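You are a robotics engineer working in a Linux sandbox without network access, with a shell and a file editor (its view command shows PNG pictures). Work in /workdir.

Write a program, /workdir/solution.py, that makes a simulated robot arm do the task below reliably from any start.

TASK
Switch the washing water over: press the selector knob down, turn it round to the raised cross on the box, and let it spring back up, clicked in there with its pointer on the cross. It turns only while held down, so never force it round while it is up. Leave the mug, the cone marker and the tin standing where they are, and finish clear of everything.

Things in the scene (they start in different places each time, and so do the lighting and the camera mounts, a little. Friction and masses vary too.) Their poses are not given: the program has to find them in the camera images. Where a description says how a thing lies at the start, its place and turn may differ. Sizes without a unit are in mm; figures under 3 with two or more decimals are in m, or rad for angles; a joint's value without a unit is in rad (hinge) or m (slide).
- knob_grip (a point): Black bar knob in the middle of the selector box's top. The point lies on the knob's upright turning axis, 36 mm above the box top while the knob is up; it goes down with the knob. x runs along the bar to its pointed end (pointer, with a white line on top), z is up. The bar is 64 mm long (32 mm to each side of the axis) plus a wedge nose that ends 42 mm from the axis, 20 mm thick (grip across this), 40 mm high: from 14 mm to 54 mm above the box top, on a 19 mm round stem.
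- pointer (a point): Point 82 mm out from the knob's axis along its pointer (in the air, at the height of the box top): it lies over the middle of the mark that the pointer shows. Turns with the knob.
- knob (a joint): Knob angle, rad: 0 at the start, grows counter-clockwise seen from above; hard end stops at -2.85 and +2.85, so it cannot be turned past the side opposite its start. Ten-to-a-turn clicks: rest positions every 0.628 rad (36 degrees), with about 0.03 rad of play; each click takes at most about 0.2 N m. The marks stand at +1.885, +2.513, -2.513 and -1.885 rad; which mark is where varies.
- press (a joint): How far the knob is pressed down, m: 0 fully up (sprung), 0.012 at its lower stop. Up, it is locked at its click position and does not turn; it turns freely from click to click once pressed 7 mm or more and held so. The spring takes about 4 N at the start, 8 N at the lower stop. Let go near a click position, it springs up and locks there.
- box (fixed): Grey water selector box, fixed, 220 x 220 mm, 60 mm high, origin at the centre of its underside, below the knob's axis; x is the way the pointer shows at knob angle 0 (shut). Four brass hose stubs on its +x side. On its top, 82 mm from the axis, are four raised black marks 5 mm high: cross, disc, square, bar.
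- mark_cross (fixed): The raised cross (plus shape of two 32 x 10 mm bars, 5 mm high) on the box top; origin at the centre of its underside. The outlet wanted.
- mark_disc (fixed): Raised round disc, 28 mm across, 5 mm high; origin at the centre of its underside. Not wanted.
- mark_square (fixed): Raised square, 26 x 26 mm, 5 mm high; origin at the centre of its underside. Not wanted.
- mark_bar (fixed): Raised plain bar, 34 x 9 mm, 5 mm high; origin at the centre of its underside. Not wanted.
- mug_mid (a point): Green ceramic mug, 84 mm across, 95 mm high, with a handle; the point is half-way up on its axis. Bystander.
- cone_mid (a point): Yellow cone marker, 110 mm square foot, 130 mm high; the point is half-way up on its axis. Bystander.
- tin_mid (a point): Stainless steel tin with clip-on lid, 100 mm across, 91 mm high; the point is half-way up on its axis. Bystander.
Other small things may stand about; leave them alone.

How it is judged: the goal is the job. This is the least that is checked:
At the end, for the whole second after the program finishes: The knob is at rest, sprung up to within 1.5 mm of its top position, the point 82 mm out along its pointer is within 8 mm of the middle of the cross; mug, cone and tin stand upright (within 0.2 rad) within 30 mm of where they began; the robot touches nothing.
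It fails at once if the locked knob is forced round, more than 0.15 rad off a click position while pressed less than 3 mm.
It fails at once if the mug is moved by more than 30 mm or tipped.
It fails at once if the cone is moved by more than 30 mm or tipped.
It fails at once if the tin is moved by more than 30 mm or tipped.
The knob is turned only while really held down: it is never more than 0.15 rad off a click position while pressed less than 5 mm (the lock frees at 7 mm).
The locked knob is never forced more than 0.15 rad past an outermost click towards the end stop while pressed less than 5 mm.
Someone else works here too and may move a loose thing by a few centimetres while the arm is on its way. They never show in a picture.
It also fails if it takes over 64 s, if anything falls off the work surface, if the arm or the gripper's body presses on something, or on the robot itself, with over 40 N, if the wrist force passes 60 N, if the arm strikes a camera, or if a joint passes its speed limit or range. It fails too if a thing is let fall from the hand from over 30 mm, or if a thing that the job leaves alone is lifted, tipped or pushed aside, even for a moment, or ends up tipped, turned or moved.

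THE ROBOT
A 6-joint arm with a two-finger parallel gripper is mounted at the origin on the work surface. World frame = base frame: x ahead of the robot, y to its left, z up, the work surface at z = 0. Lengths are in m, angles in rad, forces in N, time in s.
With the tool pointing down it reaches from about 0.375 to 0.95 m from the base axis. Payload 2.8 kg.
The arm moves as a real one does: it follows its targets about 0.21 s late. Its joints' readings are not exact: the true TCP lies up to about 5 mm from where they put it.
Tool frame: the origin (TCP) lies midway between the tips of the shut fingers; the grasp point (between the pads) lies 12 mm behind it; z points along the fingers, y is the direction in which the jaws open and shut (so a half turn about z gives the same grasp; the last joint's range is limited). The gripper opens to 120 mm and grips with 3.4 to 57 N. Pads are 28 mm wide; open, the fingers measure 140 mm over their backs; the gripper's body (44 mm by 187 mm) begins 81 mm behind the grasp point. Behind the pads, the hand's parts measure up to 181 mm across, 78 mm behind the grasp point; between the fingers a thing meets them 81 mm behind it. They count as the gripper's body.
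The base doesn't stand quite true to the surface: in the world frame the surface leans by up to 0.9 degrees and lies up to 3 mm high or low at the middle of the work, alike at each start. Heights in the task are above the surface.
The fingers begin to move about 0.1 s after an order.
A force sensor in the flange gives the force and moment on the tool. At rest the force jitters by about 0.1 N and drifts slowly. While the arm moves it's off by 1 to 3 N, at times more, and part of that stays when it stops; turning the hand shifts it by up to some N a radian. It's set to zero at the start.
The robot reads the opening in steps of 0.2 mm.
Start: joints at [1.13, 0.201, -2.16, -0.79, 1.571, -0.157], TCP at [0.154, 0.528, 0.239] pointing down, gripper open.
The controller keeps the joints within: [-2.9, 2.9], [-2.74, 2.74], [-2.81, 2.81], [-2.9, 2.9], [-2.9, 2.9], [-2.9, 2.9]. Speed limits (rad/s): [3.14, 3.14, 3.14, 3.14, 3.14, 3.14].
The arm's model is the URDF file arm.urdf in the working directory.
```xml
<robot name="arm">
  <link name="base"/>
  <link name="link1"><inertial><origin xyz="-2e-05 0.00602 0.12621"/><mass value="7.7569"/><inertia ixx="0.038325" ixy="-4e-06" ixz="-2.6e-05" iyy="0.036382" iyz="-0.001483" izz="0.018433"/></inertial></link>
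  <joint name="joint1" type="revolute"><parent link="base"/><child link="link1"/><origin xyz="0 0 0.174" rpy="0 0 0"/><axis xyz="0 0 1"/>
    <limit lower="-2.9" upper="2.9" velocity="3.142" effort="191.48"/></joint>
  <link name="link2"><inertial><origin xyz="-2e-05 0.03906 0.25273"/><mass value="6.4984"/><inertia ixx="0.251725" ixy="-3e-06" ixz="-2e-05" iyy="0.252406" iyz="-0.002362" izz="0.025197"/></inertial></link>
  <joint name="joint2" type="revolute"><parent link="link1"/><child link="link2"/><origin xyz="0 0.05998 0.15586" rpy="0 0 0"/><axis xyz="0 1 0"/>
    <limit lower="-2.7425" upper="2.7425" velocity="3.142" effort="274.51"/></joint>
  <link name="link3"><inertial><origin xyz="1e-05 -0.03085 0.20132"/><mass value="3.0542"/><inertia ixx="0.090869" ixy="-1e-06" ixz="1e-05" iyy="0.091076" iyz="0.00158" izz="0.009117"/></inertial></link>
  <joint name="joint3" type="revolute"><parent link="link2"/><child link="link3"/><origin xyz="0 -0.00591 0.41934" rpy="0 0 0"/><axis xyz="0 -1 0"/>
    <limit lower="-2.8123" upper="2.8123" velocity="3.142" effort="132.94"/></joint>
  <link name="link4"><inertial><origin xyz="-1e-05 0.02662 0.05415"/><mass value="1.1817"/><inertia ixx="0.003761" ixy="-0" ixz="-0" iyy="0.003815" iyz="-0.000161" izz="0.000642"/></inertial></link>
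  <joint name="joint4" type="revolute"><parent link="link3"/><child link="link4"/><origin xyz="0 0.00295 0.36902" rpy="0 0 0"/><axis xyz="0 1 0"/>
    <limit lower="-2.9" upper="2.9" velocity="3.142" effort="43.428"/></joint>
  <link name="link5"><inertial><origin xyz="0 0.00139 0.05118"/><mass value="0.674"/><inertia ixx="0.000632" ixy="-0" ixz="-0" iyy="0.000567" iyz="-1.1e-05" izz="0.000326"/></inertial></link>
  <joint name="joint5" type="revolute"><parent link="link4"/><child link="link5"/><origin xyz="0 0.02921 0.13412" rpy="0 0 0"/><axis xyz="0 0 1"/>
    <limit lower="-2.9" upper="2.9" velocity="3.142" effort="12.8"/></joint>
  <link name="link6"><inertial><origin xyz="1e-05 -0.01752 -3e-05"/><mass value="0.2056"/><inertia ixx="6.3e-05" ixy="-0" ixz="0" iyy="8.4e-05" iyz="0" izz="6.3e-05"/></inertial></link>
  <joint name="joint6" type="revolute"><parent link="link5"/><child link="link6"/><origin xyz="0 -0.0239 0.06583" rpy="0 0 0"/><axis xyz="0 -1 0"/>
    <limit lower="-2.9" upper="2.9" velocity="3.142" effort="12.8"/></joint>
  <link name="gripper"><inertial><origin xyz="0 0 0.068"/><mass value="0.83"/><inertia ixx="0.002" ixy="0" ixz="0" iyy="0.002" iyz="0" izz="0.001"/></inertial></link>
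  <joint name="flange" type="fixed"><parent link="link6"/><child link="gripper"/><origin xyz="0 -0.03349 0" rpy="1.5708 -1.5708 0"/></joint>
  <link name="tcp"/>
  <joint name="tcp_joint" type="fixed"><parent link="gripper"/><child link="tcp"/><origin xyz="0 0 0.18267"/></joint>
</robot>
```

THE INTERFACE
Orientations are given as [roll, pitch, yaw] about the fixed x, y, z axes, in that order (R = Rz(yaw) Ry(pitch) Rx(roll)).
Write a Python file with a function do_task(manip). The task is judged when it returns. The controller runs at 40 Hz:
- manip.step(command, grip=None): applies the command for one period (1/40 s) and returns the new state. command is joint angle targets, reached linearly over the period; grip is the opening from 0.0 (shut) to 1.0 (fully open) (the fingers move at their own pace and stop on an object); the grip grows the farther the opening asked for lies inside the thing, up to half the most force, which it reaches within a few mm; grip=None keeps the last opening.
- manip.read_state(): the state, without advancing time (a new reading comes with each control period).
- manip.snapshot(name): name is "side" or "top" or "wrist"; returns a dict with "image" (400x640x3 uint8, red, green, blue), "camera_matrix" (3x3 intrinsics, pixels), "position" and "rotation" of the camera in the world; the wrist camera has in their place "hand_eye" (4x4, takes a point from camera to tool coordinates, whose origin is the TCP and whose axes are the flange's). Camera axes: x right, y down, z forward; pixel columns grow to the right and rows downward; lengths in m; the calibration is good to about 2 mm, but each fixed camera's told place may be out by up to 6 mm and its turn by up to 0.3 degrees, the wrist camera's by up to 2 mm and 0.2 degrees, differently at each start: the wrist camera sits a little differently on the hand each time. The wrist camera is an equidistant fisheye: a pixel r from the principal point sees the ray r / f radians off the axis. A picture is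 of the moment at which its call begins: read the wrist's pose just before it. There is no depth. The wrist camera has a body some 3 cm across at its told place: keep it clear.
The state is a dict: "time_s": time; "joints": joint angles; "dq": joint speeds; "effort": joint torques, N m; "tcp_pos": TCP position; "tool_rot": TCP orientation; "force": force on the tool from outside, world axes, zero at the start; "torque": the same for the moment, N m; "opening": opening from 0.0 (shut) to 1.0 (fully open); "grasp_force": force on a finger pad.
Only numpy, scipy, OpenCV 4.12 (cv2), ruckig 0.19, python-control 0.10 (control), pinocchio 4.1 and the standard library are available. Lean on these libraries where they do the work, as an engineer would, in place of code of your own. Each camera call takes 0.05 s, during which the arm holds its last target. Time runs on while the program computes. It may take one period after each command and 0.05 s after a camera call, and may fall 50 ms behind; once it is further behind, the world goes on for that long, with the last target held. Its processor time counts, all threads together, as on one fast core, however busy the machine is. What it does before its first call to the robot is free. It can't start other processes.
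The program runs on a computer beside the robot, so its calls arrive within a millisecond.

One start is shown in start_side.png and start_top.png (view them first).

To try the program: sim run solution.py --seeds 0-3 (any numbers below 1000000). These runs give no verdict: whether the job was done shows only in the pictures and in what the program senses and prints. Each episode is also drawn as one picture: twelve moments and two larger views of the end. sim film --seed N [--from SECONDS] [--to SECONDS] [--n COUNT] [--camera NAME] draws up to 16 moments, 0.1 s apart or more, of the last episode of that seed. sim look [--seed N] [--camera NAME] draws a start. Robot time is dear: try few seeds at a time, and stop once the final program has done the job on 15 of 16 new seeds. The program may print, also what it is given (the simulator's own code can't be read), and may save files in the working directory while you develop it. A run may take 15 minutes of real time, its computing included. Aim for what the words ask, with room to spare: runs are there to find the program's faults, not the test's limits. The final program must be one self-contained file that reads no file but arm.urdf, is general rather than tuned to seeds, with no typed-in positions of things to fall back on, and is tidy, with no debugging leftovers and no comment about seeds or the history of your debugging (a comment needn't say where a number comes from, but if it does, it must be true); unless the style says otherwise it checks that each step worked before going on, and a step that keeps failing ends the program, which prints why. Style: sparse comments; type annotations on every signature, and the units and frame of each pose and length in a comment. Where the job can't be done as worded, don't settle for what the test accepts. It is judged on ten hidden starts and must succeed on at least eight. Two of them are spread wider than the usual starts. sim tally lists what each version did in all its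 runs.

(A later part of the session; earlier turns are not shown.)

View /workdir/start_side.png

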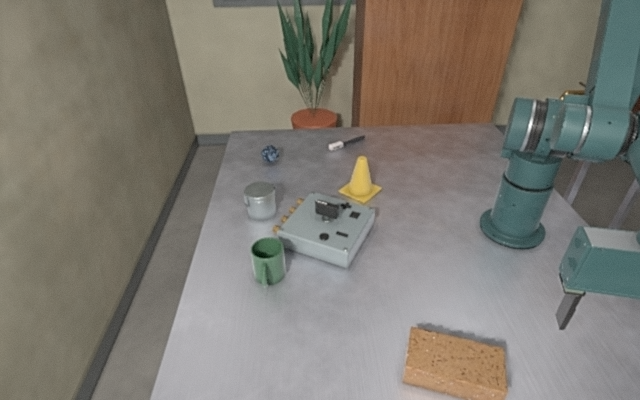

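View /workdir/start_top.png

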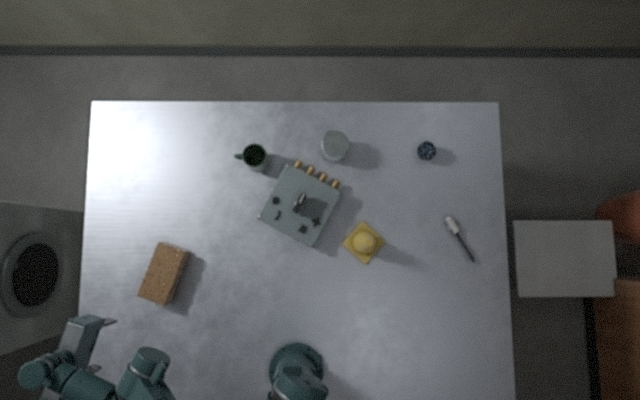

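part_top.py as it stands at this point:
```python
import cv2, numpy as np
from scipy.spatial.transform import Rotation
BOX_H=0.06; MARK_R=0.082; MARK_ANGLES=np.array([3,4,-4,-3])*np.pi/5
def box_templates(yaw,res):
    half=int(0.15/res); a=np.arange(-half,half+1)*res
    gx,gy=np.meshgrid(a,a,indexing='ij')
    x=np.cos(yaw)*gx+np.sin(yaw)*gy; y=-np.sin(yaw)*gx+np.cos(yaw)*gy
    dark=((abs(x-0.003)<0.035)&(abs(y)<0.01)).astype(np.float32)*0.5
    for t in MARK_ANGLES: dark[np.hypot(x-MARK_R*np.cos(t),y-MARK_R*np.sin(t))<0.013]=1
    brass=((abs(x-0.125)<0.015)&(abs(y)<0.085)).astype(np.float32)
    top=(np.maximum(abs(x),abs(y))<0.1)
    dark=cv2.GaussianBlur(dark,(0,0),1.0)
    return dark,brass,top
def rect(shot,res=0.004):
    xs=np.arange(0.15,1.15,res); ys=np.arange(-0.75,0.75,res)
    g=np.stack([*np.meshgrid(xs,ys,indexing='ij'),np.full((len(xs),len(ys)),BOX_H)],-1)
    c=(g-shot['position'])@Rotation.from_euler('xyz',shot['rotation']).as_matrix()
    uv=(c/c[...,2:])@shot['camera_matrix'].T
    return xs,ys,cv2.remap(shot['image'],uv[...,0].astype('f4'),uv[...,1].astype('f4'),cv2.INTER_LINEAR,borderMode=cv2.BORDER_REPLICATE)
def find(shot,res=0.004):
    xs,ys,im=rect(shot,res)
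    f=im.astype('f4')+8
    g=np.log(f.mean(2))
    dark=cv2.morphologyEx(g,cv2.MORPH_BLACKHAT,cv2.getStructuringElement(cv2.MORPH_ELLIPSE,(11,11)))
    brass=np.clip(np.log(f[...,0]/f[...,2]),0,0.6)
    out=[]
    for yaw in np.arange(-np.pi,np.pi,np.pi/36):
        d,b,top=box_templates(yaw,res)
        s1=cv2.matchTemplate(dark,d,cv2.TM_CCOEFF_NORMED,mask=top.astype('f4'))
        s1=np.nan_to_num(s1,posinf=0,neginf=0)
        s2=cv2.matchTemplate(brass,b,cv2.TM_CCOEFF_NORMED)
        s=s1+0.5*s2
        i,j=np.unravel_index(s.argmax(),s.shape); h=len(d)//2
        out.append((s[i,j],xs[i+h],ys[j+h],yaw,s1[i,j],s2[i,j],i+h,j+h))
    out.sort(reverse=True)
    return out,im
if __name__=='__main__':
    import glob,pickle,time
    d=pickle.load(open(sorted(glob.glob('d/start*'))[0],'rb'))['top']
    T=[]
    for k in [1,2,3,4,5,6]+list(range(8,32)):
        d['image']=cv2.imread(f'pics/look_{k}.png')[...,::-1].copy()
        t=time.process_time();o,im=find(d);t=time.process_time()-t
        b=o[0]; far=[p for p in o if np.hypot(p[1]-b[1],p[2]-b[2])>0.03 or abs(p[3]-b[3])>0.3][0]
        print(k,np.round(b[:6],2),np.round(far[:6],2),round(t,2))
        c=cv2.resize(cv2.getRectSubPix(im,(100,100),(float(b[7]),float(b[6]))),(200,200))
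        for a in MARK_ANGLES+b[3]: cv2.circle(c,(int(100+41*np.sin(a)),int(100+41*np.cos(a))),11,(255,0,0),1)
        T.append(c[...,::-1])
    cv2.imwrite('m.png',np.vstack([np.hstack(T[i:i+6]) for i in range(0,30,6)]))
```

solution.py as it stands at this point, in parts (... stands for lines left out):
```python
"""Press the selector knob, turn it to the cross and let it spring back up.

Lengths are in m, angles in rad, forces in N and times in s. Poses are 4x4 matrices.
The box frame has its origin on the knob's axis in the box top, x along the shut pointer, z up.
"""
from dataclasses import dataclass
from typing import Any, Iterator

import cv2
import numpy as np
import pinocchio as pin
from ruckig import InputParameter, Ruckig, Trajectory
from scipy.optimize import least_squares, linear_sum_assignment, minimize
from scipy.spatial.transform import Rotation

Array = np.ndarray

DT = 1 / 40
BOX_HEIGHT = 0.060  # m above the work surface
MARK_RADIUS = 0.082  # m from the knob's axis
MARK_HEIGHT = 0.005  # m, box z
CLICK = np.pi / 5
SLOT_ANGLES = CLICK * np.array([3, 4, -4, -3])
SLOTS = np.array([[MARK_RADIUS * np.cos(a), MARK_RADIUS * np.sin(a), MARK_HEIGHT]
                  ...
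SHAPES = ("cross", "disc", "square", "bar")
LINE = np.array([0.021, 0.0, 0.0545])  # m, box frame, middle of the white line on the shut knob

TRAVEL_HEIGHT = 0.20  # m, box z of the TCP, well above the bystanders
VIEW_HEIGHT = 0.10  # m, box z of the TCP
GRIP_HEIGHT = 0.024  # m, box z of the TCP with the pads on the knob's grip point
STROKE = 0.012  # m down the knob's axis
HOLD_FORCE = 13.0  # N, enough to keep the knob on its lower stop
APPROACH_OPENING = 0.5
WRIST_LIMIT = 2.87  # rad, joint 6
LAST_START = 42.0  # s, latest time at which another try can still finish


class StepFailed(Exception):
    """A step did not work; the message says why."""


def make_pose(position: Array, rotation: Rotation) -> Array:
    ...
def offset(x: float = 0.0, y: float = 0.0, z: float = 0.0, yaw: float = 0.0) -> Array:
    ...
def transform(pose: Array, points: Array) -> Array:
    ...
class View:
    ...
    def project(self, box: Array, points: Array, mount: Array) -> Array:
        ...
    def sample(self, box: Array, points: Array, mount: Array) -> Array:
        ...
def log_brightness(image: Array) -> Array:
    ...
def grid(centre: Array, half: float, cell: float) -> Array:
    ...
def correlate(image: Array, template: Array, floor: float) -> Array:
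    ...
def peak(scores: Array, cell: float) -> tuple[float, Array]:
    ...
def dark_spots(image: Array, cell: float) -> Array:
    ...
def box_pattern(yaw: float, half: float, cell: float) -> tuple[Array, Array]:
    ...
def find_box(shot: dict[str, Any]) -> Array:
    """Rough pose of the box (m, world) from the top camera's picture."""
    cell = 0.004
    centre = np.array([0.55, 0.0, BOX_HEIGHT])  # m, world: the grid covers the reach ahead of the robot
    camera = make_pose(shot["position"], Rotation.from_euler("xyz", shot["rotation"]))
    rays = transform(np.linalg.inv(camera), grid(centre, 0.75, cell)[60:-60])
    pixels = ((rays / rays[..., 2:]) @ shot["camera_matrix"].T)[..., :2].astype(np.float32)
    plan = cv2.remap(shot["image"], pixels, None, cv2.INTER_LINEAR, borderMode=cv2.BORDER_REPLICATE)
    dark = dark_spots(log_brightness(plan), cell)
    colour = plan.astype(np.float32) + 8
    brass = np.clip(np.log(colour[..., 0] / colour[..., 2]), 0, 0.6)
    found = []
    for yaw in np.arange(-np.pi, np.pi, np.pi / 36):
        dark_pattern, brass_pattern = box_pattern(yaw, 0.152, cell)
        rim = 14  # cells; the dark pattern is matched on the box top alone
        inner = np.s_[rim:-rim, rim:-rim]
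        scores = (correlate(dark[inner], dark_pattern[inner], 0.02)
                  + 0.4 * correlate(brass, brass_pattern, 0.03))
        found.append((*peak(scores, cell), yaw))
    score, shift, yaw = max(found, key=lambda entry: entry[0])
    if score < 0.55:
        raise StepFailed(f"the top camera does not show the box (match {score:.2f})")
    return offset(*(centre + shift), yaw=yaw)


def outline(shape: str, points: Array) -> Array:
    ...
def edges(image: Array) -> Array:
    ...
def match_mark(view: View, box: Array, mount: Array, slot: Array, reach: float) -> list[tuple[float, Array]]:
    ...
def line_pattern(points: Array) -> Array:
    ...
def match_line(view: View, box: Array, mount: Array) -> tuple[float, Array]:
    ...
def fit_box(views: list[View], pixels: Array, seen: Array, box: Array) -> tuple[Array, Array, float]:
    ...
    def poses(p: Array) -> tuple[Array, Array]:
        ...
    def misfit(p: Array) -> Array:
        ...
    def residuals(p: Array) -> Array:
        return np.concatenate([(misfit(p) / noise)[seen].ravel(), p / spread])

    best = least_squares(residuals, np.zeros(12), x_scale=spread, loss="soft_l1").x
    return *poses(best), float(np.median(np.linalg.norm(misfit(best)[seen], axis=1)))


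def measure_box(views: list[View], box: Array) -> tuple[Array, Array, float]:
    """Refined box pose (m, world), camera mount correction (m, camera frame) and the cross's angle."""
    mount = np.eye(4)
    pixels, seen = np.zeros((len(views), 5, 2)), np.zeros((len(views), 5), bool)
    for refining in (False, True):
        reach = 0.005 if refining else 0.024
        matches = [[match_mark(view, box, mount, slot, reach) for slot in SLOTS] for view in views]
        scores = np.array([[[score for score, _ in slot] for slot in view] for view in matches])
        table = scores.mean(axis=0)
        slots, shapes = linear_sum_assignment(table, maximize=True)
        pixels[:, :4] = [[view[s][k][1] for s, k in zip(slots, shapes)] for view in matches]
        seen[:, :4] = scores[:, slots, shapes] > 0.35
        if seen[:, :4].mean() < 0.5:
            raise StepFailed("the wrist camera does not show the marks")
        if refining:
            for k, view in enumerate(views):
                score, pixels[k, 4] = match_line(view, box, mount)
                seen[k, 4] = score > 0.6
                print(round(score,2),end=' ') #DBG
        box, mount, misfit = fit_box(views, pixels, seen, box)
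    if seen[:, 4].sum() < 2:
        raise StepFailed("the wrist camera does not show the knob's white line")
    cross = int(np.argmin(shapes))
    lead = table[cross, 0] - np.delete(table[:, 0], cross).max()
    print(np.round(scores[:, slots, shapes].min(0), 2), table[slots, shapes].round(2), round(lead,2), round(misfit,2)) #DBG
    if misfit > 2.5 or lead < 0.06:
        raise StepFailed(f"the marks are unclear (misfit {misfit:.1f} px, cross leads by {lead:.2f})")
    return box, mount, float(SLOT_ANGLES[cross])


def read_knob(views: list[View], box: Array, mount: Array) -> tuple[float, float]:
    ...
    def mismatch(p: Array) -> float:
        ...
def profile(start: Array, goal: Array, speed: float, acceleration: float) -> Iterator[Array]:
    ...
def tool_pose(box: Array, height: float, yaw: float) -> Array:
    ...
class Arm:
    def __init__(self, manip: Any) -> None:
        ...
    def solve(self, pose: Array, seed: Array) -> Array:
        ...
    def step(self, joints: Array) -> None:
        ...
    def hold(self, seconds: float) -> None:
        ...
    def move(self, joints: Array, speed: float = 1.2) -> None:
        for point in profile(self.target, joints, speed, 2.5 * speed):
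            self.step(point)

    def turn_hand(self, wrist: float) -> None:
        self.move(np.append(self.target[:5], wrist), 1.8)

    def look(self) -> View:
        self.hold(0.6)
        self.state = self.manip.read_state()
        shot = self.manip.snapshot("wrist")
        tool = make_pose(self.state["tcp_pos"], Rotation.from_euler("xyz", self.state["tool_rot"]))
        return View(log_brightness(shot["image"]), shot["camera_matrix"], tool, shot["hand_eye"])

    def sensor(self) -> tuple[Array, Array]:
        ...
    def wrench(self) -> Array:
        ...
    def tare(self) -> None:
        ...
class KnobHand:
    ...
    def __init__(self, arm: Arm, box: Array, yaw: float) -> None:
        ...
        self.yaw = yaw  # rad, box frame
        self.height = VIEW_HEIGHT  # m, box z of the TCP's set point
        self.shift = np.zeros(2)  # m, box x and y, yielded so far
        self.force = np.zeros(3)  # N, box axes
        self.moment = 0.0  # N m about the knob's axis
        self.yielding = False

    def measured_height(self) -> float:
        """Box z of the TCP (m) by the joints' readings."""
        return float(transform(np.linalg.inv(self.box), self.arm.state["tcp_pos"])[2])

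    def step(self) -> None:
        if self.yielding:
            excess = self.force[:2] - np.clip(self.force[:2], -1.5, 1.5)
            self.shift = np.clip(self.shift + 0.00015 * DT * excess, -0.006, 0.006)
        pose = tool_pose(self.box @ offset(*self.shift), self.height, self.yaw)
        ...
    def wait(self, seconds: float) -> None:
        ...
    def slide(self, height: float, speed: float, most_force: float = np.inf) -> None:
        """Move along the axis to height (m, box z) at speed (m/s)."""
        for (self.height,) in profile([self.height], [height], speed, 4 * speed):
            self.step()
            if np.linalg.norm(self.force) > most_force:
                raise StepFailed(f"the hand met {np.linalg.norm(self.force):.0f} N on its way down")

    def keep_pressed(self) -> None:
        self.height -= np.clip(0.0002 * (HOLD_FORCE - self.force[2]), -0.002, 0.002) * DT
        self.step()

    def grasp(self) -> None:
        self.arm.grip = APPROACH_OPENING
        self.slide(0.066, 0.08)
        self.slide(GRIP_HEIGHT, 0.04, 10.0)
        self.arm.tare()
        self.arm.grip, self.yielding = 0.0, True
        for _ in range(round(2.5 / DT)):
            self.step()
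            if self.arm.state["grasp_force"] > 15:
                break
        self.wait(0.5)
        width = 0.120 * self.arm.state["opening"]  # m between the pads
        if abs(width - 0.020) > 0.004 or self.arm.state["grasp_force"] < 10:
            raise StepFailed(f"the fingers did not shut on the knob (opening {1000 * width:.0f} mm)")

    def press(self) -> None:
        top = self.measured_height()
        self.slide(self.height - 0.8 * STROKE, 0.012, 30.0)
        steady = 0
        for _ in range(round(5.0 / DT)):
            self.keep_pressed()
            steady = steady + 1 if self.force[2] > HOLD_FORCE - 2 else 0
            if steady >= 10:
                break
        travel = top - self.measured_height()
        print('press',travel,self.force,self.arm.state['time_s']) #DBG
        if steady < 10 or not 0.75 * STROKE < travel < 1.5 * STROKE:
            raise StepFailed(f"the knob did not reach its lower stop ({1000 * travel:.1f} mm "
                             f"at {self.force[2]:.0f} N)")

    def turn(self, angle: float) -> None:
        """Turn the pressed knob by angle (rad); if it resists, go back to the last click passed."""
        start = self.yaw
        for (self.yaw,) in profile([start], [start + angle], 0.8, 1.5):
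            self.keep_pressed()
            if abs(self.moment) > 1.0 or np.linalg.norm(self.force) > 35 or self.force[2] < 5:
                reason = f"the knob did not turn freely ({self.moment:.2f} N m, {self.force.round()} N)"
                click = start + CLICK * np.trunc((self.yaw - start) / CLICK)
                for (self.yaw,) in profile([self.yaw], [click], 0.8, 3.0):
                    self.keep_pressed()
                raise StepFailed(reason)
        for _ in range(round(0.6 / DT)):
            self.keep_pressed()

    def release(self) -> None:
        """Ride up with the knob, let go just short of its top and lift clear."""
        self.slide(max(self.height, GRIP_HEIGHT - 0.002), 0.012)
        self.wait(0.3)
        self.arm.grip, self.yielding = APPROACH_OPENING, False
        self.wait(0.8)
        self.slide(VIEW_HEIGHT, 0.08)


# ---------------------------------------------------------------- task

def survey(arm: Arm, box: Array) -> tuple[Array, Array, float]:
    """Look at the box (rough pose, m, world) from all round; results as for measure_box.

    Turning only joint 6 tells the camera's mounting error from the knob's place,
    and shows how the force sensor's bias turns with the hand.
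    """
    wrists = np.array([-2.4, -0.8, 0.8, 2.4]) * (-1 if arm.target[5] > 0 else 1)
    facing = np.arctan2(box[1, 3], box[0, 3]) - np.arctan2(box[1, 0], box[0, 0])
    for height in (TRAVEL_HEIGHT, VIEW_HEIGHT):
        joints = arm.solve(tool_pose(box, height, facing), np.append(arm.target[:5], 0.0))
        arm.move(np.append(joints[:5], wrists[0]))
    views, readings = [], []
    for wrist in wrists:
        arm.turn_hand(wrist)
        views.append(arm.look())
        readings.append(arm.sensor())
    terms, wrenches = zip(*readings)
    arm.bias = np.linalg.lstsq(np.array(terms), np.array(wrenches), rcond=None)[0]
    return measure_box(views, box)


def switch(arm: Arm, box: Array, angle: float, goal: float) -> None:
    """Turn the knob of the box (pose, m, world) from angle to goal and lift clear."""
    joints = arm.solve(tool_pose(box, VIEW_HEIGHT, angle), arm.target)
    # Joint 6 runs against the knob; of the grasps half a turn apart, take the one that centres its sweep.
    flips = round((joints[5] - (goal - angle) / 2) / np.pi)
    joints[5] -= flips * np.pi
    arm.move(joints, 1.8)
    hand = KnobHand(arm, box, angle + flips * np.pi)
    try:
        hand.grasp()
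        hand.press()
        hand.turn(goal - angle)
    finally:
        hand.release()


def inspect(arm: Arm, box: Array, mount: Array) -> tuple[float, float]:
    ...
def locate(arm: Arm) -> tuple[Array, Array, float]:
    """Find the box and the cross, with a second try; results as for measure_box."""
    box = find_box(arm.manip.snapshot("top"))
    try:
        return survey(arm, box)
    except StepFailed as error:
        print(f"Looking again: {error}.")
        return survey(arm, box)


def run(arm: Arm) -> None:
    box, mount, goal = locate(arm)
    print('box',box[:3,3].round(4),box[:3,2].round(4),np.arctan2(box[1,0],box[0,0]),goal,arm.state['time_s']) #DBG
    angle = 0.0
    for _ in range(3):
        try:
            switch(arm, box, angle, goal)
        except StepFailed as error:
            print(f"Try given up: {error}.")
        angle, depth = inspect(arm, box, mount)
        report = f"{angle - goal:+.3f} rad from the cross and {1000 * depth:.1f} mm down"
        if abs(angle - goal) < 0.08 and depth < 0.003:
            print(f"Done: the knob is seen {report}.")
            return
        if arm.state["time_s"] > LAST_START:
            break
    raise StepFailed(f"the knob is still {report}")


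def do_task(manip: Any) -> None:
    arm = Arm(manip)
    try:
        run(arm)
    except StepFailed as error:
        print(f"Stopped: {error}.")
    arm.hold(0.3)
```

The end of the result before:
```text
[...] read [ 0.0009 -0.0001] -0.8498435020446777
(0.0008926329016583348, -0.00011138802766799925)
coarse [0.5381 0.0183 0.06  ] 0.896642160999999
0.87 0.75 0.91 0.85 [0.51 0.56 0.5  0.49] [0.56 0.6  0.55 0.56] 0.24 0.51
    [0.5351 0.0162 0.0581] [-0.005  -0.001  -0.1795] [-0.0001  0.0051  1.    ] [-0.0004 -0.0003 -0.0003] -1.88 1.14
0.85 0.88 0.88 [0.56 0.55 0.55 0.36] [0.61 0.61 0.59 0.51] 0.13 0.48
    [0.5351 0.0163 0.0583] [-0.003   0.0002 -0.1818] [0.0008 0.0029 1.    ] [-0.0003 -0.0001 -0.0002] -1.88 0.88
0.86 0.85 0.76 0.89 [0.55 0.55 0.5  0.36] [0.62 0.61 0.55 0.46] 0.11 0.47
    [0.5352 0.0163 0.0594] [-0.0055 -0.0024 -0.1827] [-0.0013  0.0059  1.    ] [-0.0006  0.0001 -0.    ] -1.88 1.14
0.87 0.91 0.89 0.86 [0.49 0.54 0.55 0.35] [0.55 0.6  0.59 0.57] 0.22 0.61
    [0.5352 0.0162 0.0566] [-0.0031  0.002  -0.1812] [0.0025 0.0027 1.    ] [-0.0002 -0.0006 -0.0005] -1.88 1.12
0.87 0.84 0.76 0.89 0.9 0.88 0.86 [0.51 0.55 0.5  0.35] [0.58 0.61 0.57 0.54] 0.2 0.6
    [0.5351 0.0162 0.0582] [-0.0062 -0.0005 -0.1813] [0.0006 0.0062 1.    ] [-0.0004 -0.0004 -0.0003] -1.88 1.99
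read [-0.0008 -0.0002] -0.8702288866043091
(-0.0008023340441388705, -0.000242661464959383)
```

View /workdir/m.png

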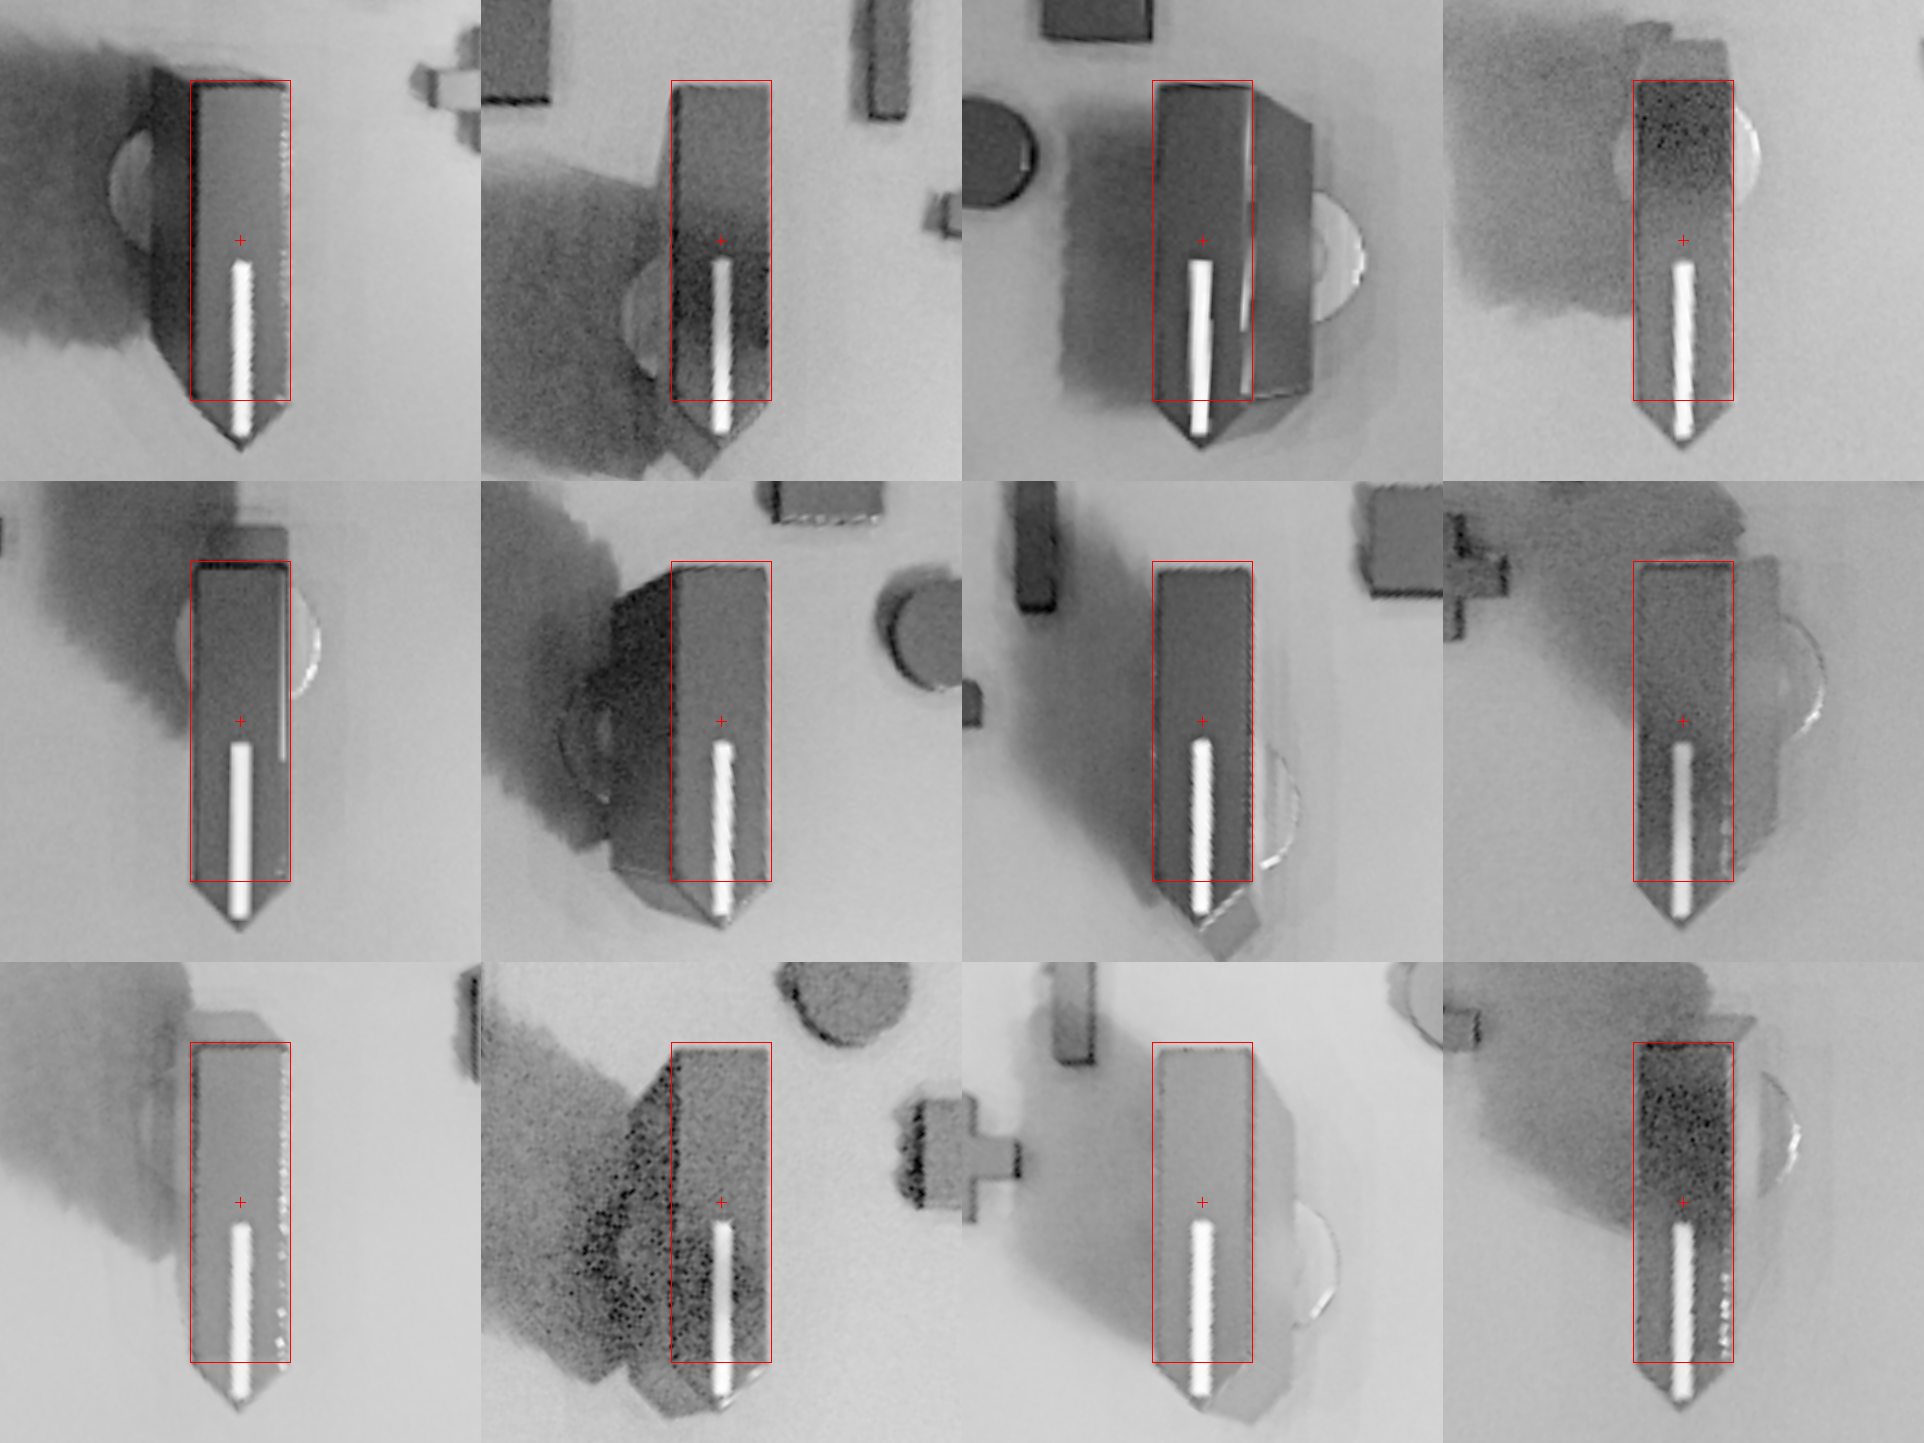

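```bash
cd /workdir; cat solution.py wrap.txt > dev.py; sim run dev.py --seeds 0-1; cat > p.py <<'E'
import sys,glob,pickle,numpy as np,matplotlib; matplotlib.use('Agg'); import matplotlib.pyplot as P
n=int(sys.argv[1]); f,a=P.subplots(5,n,figsize=(7*n if n<3 else 5*n,12),squeeze=False)
for k,fn in enumerate(sorted(glob.glob('d/r_*'))[-n:]):
    L=pickle.load(open(fn,'rb'))['log']; t=L[:,0]
    a[0,k].plot(t,L[:,1:3]*1e3); a[0,k].set_ylim(5,30)
    a[1,k].plot(t,L[:,6:9]); a[2,k].plot(t,L[:,4:6]*1e3); a[3,k].plot(t,L[:,9]); a[3,k].plot(t,(L[:,3]-L[0,3])/10); a[4,k].plot(t,L[:,10]*120,t,L[:,11]); a[4,k].set_ylim(0,65)
for x in a.ravel(): x.grid()
P.tight_layout(); P.savefig('m.png',dpi=80)
E
python3 p.py 2
```

View /workdir/m.png

```text
seed 0: ran (35.28 s, 1.08 s of it while the program computed)
  peaks (forces smoothed over 0.04 s; joint_speed as a share of its limit): {'wrist_N': 13.68, 'joint_speed': 0.57}
  printed:
    0.87 0.88 0.9 0.79 [0.56 0.53 0.44 0.61] [0.59 0.58 0.48 0.65] 0.12 0.52
    box [ 0.5829 -0.1232  0.0591] [-0.0063  0.0062  1.    ] -0.46756959798931136 -2.5132741228718345 10.85
    press 0.012055192763602923 [-6.3444254   0.61892575 11.83653227] 22.1583
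    read [-2.51574912e+00 -2.83281100e-04] -0.8766962289810181
    Done: the knob is seen -0.002 rad from the cross and -0.3 mm down.
seed 1: ran (34.17 s, 1.14 s of it while the program computed)
  peaks (forces smoothed over 0.04 s; joint_speed as a share of its limit): {'wrist_N': 13.64, 'joint_speed': 0.57}
  printed:
    0.85 0.91 0.89 0.82 [0.54 0.64 0.66 0.63] [0.61 0.71 0.67 0.71] 0.2 0.5
    box [0.5642 0.1657 0.0605] [5.0e-04 1.8e-03 1.0e+00] 0.0794931965976422 1.8849555921538759 10.825
    press 0.01205866111445908 [-4.29822941  1.37384235 12.44301475] 21.8333
    read [1.87029932e+00 7.33783722e-04] -0.8961399793624878
    Done: the knob is seen -0.015 rad from the cross and 0.7 mm down.
seed 0 drawn, picture: /workdir/pics/film_7_0.png
seed 1 drawn, picture: /workdir/pics/film_7_1.png
2 run
```

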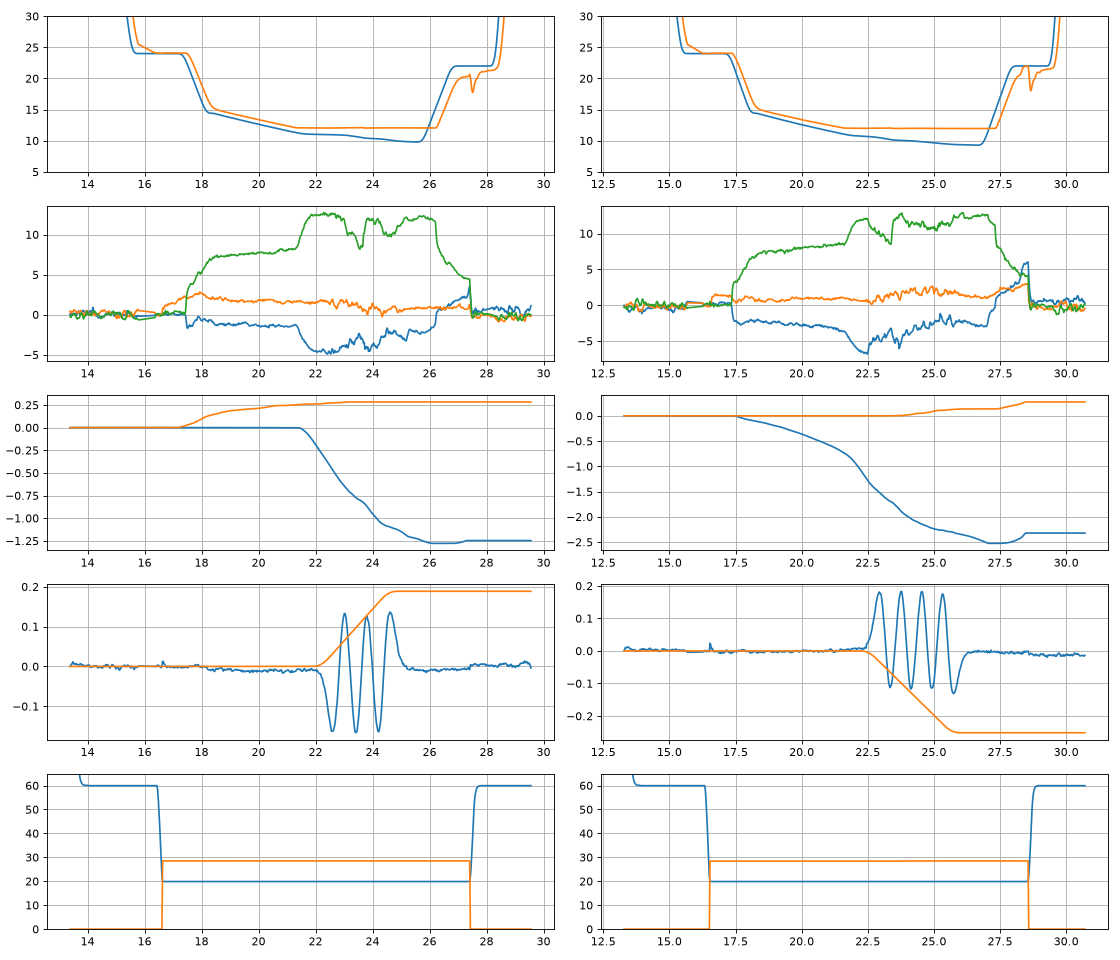

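View /workdir/pics/film_7_0.png

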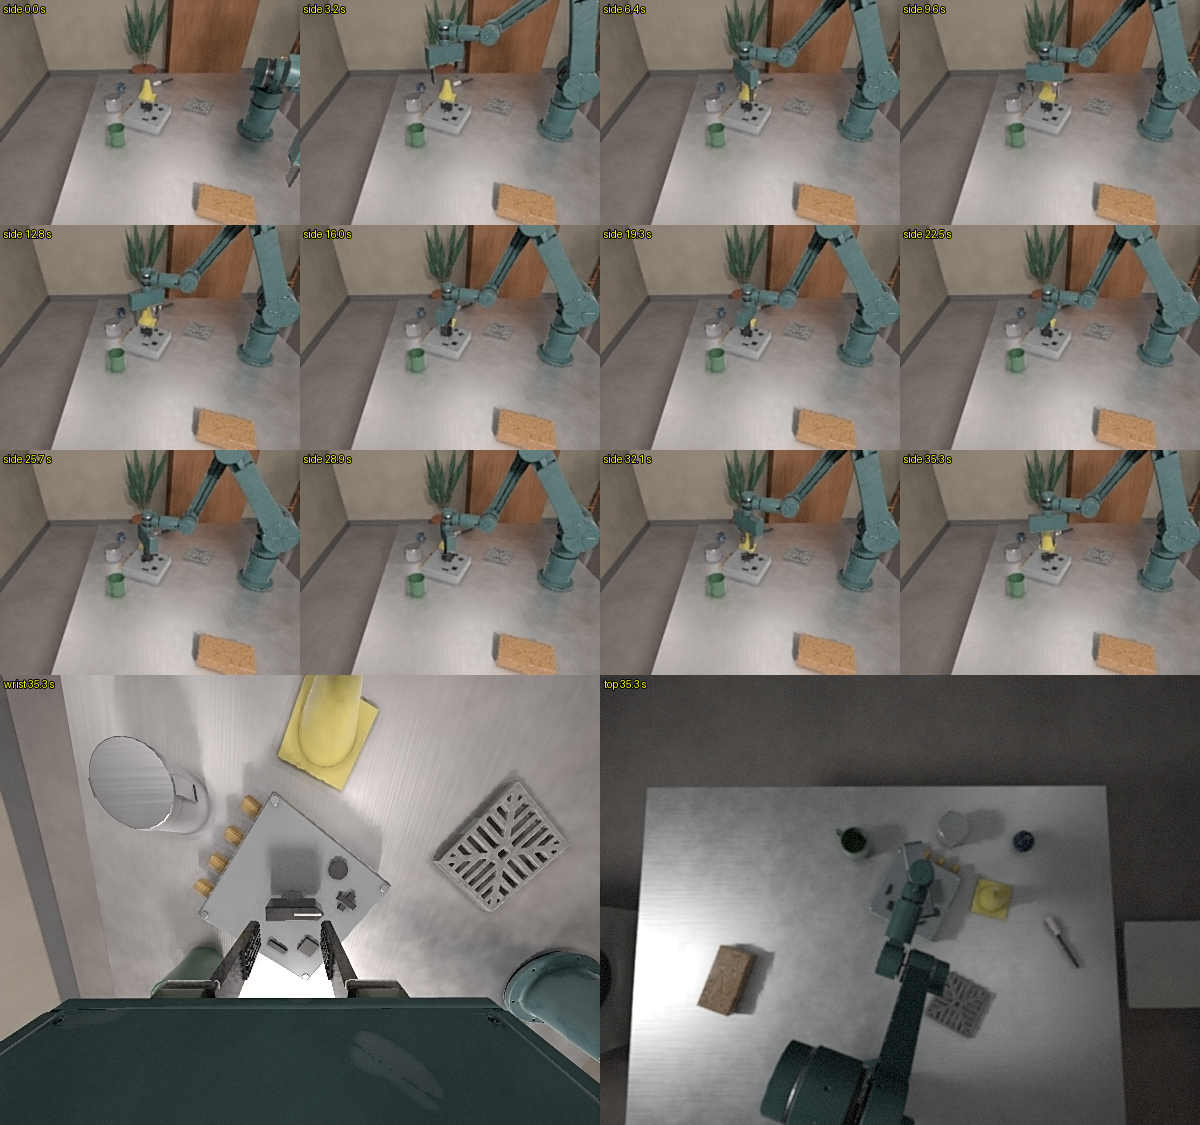

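```bash
cd /workdir; python3 - <<'E'
s=open('solution.py').read()
def R(a,b):
    global s
    assert s.count(a)==1,a
    s=s.replace(a,b)
R("HOLD_FORCE = 13.0","HOLD_FORCE = 15.0")
R("WRIST_LIMIT = 2.87  # rad, joint 6\n","")
R("LAST_START = 42.0","LAST_START = 38.0")
R("from typing import","from itertools import permutations\nfrom typing import")
R("linear_sum_assignment, ","")
R('''def measure_box(''','''def name_marks(table: Array) -> tuple[Array, float]:
    """Best shape for each slot from slot-by-shape scores, and its lead over any that moves the cross."""
    orders = np.array(list(permutations(range(4))))
    totals = table[np.arange(4), orders].sum(axis=1)
    best = orders[totals.argmax()]
    return best, float(totals.max() - totals[orders.argmin(axis=1) != best.argmin()].max())


def measure_box(''')
R('''        table = scores.mean(axis=0)
        slots, shapes = linear_sum_assignment(table, maximize=True)
        pixels[:, :4] = [[view[s][k][1] for s, k in zip(slots, shapes)] for view in matches]
        seen[:, :4] = scores[:, slots, shapes] > 0.35
''','''        shapes, lead = name_marks(scores.mean(axis=0))
        pixels[:, :4] = [[slot[k][1] for slot, k in zip(view, shapes)] for view in matches]
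        seen[:, :4] = scores[:, np.arange(4), shapes] > 0.35
''')
R('''    cross = int(np.argmin(shapes))
    lead = table[cross, 0] - np.delete(table[:, 0], cross).max()
    print(np.round(scores[:, slots, shapes].min(0), 2), table[slots, shapes].round(2), round(lead,2), round(misfit,2)) #DBG
    if misfit > 2.5 or lead < 0.06:''','''    print(np.round(scores[:, np.arange(4), shapes].min(0), 2), scores[:, np.arange(4), shapes].mean(0).round(2), round(lead,2), round(misfit,2)) #DBG
    if misfit > 2.5 or lead < 0.1:''')
R("SLOT_ANGLES[cross]","SLOT_ANGLES[shapes.argmin()]")
R('''    if score < 0.55:''','''    print('top',round(score,2),end=' ') #DBG
    if score < 0.55:''')
a=s.index("    def keep_pressed"); b=s.index("    def release")
s=s[:a]+'''    def keep_pressed(self) -> None:
        self.height -= np.clip(0.0003 * (HOLD_FORCE - self.force[2]), -0.003, 0.003) * DT
        self.step()

    def grasp(self, depth: float) -> None:
        """Grip the knob, which stands depth (m, along its axis) below its top position."""
        self.arm.grip = APPROACH_OPENING
        self.slide(0.066, 0.08)
        self.slide(GRIP_HEIGHT - depth, 0.04, 10.0)
        self.arm.tare()
        self.arm.grip, self.yielding = 0.0, True
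        self.wait(0.9)
        width = 0.120 * self.arm.state["opening"]  # m between the pads
        if abs(width - 0.020) > 0.004 or self.arm.state["grasp_force"] < 10:
            raise StepFailed(f"the fingers did not shut on the knob (opening {1000 * width:.0f} mm)")

    def press(self) -> None:
        self.slide(GRIP_HEIGHT - STROKE, 0.012, 30.0)
        steady = 0
        for _ in range(round(4.0 / DT)):
            self.keep_pressed()
            steady = steady + 1 if self.force[2] > HOLD_FORCE - 2.5 else 0
            if steady >= 10 or self.depth() > STROKE + 0.005:
                break
        print('press',self.depth(),self.force,self.arm.state['time_s']) #DBG
        if steady < 10 or not STROKE - 0.003 < self.depth() < STROKE + 0.005:
            raise StepFailed(f"the knob did not reach its lower stop ({1000 * self.depth():.1f} mm "
                             f"at {self.force[2]:.0f} N)")

    def turn(self, angle: float) -> None:
        """Turn the pressed knob by angle (rad); if it resists or rises, stop at the nearest click."""
        for (self.yaw,) in profile([self.yaw], [self.yaw + angle], 0.8, 1.5):
            self.keep_pressed()
            held = STROKE - 0.004 < self.depth() < STROKE + 0.007 and self.force[2] > 6
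            if not held or abs(self.moment) > 0.8 or np.linalg.norm(self.force) > 35:
                reason = (f"the knob did not turn freely ({self.moment:.2f} N m, {self.force.round()} N, "
                          f"{1000 * self.depth():.1f} mm down)")
                reached = self.yaw + self.arm.target[5] - self.arm.state["joints"][5]
                for (self.yaw,) in profile([self.yaw], [CLICK * round(reached / CLICK)], 1.5, 10.0):
                    self.keep_pressed()
                self.wait(0.5)
                raise StepFailed(reason)
        for _ in range(round(0.6 / DT)):
            self.keep_pressed()

'''+s[b:]
R('''    def measured_height(self) -> float:
        """Box z of the TCP (m) by the joints' readings."""
        return float(transform(np.linalg.inv(self.box), self.arm.state["tcp_pos"])[2])
''','''    def depth(self) -> float:
        """How far the gripped knob is down (m, along its axis) by the joints' readings."""
        return GRIP_HEIGHT - float(transform(np.linalg.inv(self.box), self.arm.state["tcp_pos"])[2])
''')
R("def survey(arm: Arm, box: Array) ->","def survey(arm: Arm, box: Array, wrists: Array) ->")
R("from all round; results","with joint 6 at wrists; results")
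R('''    wrists = np.array([-2.4, -0.8, 0.8, 2.4]) * (-1 if arm.target[5] > 0 else 1)
    facing = np.arctan2(box[1, 3], box[0, 3]) - np.arctan2(box[1, 0], box[0, 0])
    for height in (TRAVEL_HEIGHT, VIEW_HEIGHT):
        joints = arm.solve(tool_pose(box, height, facing), np.append(arm.target[:5], 0.0))
''','''    bearing = np.arctan2(box[1, 3], box[0, 3])
    facing = bearing - np.arctan2(box[1, 0], box[0, 0])
    for height in (TRAVEL_HEIGHT, VIEW_HEIGHT):
        joints = arm.solve(tool_pose(box, height, facing), np.array([bearing, *arm.target[1:5], 0.0]))
''')
R('''        return survey(arm, box)
    except''','''        return survey(arm, box, np.linspace(-2.4, 2.4, 4))
    except''')
R('''        return survey(arm, box)
''','''        return survey(arm, box, np.linspace(2.7, -2.7, 6))
''')
R('''angle: float, goal: float) -> None:
    """Turn the knob of the box (pose, m, world) from angle to goal and lift clear."""''','''angle: float, depth: float, goal: float) -> None:
    """Turn the knob of box (pose, m, world), now depth (m) down its axis, from angle to goal."""''')
R("hand.grasp()","hand.grasp(depth)")
R("    angle = 0.0\n","    angle, depth = 0.0, 0.0\n")
R("switch(arm, box, angle, goal)","switch(arm, box, angle, np.clip(depth, 0, STROKE), goal)")
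R('''            print(f"Done''','''            arm.move(arm.solve(offset(z=TRAVEL_HEIGHT - VIEW_HEIGHT) @ arm.tool(), arm.target))
            print(f"Done''')
R('''    def look(self)''','''    def tool(self) -> Array:
        """Tool pose (m, world) by the joints' readings."""
        return make_pose(self.state["tcp_pos"], Rotation.from_euler("xyz", self.state["tool_rot"]))

    def look(self)''')
R('''        tool = make_pose(self.state["tcp_pos"], Rotation.from_euler("xyz", self.state["tool_rot"]))
        return View(log_brightness(shot["image"]), shot["camera_matrix"], tool,''','''        return View(log_brightness(shot["image"]), shot["camera_matrix"], self.tool(),''')
R("    arm.hold(0.3)\n","    arm.hold(0.5)\n")
open('solution.py','w').write(s)
E
sed -i 's/h.measured_height()/GRIP_HEIGHT-h.depth()/' wrap.txt
cat > t2.py <<'E'
from solution import *
import solution,glob,pickle
d=pickle.load(open(sorted(glob.glob('d/start*'))[0],'rb')); top=d['top']
for k in [1,2,3,4,5,6]+list(range(8,32)):
    top['image']=cv2.imread(f'pics/look_{k}.png')[...,::-1].copy(); b=find_box(top); print(k,b[:2,3].round(2),round(np.arctan2(b[1,0],b[0,0]),2),end=' | ')
print()
# tolerance of the wrist fit to a poor rough pose
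for f in sorted(glob.glob('d/r_*')):
    S=pickle.load(open(f,'rb'))['shots']; b=find_box(S[0][2])
    V=[View(log_brightness(w['image']),w['camera_matrix'],make_pose(s['tcp_pos'],Rotation.from_euler('xyz',s['tool_rot'])),w['hand_eye']) for n,s,w in S[1:5]]
    for e in [(0,0,0,0),(.012,.012,0,.06),(-.012,.012,0,-.06),(-.015,-.01,0,.08)]:
        B,m,a=measure_box(V,b@offset(*e)); print('    ',B[:3,3].round(4),a)
# kinematics over a wide spread
class M:
    def __init__(s): s.q=d['state']['joints']; s.L=[]
    def read_state(s): return dict(d['state'],joints=s.q)
    def step(s,q,g): s.q=q; s.L.append(q); return s.read_state()
rng=np.random.default_rng(0); lo=9; w=0; bad=0
for i in range(150):
    r,az,yaw=rng.uniform(.4,.88),rng.uniform(-.9,.9),rng.uniform(-np.pi,np.pi); box=offset(r*np.cos(az),r*np.sin(az),.06,yaw)
    m=M(); arm=Arm(m)
    j=arm.solve(tool_pose(box,TRAVEL_HEIGHT,az-yaw),np.array([az,*arm.target[1:5],0])); arm.move(np.append(j[:5],-2.4))
    for q in m.L[::4]:
        pin.framesForwardKinematics(arm.model,arm.data,q); lo=min(lo,arm.data.oMf[arm.tcp].translation[2])
    j=arm.solve(tool_pose(box,VIEW_HEIGHT,az-yaw),j); j[5]=2.4
    for goal in SLOT_ANGLES:
        k=arm.solve(tool_pose(box,VIEW_HEIGHT,0),j); bad+=abs(k-j)[:5].max()>0.01
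        fl=round((k[5]-goal/2)/np.pi); k[5]-=fl*np.pi; w=max(w,abs(k[5]),abs(k[5]-goal))
print('lowest tcp',lo,'max q6',w,'branch jumps',bad)
E
python3 t2.py
```

```text
top 1.02 1 [0.56 0.16] 0.09 | top 1.06 2 [0.57 0.01] -0.35 | top 1.1 3 [ 0.61 -0.06] -0.09 | top 0.96 4 [ 0.64 -0.01] -0.7 | top 1.07 5 [0.55 0.02] -0.17 | top 1.05 6 [0.51 0.04] -0.09 | top 0.98 8 [0.46 0.2 ] -0.35 | top 1.05 9 [0.62 0.14] 0.17 | top 0.96 10 [ 0.57 -0.06] 0.61 | top 1.04 11 [ 0.56 -0.13] -0.26 | top 1.05 12 [0.52 0.06] -0.17 | top 1.03 13 [0.53 0.14] -0.61 | top 1.09 14 [ 0.55 -0.  ] -0.0 | top 0.84 15 [0.54 0.01] 0.7 | top 0.87 16 [ 0.52 -0.01] -0.79 | top 1.14 17 [ 0.6  -0.18] 0.09 | top 1.07 18 [ 0.55 -0.11] -0.09 | top 1.06 19 [0.55 0.08] -0.17 | top 0.96 20 [0.46 0.22] -0.26 | top 1.09 21 [ 0.57 -0.09] 0.17 | top 0.98 22 [0.5  0.09] -0.52 | top 0.96 23 [ 0.6  -0.26] 0.44 | top 1.0 24 [0.6  0.09] -0.35 | top 1.0 25 [ 0.63 -0.04] -0.26 | top 1.06 26 [ 0.58 -0.3 ] 0.09 | top 1.03 27 [ 0.52 -0.16] -0.35 | top 1.07 28 [ 0.59 -0.13] -0.17 | top 1.06 29 [0.59 0.19] -0.17 | top 1.09 30 [ 0.57 -0.11] 0.09 | top 0.87 31 [0.61 0.05] 0.35 | 
top 1.02 0.85 0.91 0.89 0.82 [0.54 0.64 0.66 0.63] [0.61 0.71 0.67 0.71] 0.56 0.5
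     [0.5642 0.1657 0.0605] 1.8849555921538759
0.85 0.91 0.9 0.83 [0.53 0.64 0.65 0.63] [0.61 0.71 0.67 0.71] 0.56 0.48
     [0.5642 0.1657 0.0605] 1.8849555921538759
Traceback (most recent call last):
  File "/workdir/t2.py", line 12, in <module>
    B,m,a=measure_box(V,b@offset(*e)); print('    ',B[:3,3].round(4),a)
          ~~~~~~~~~~~^^^^^^^^^^^^^^^^
  File "/workdir/solution.py", line 250, in measure_box
    raise StepFailed("the wrist camera does not show the marks")
solution.StepFailed: the wrist camera does not show the marks
```

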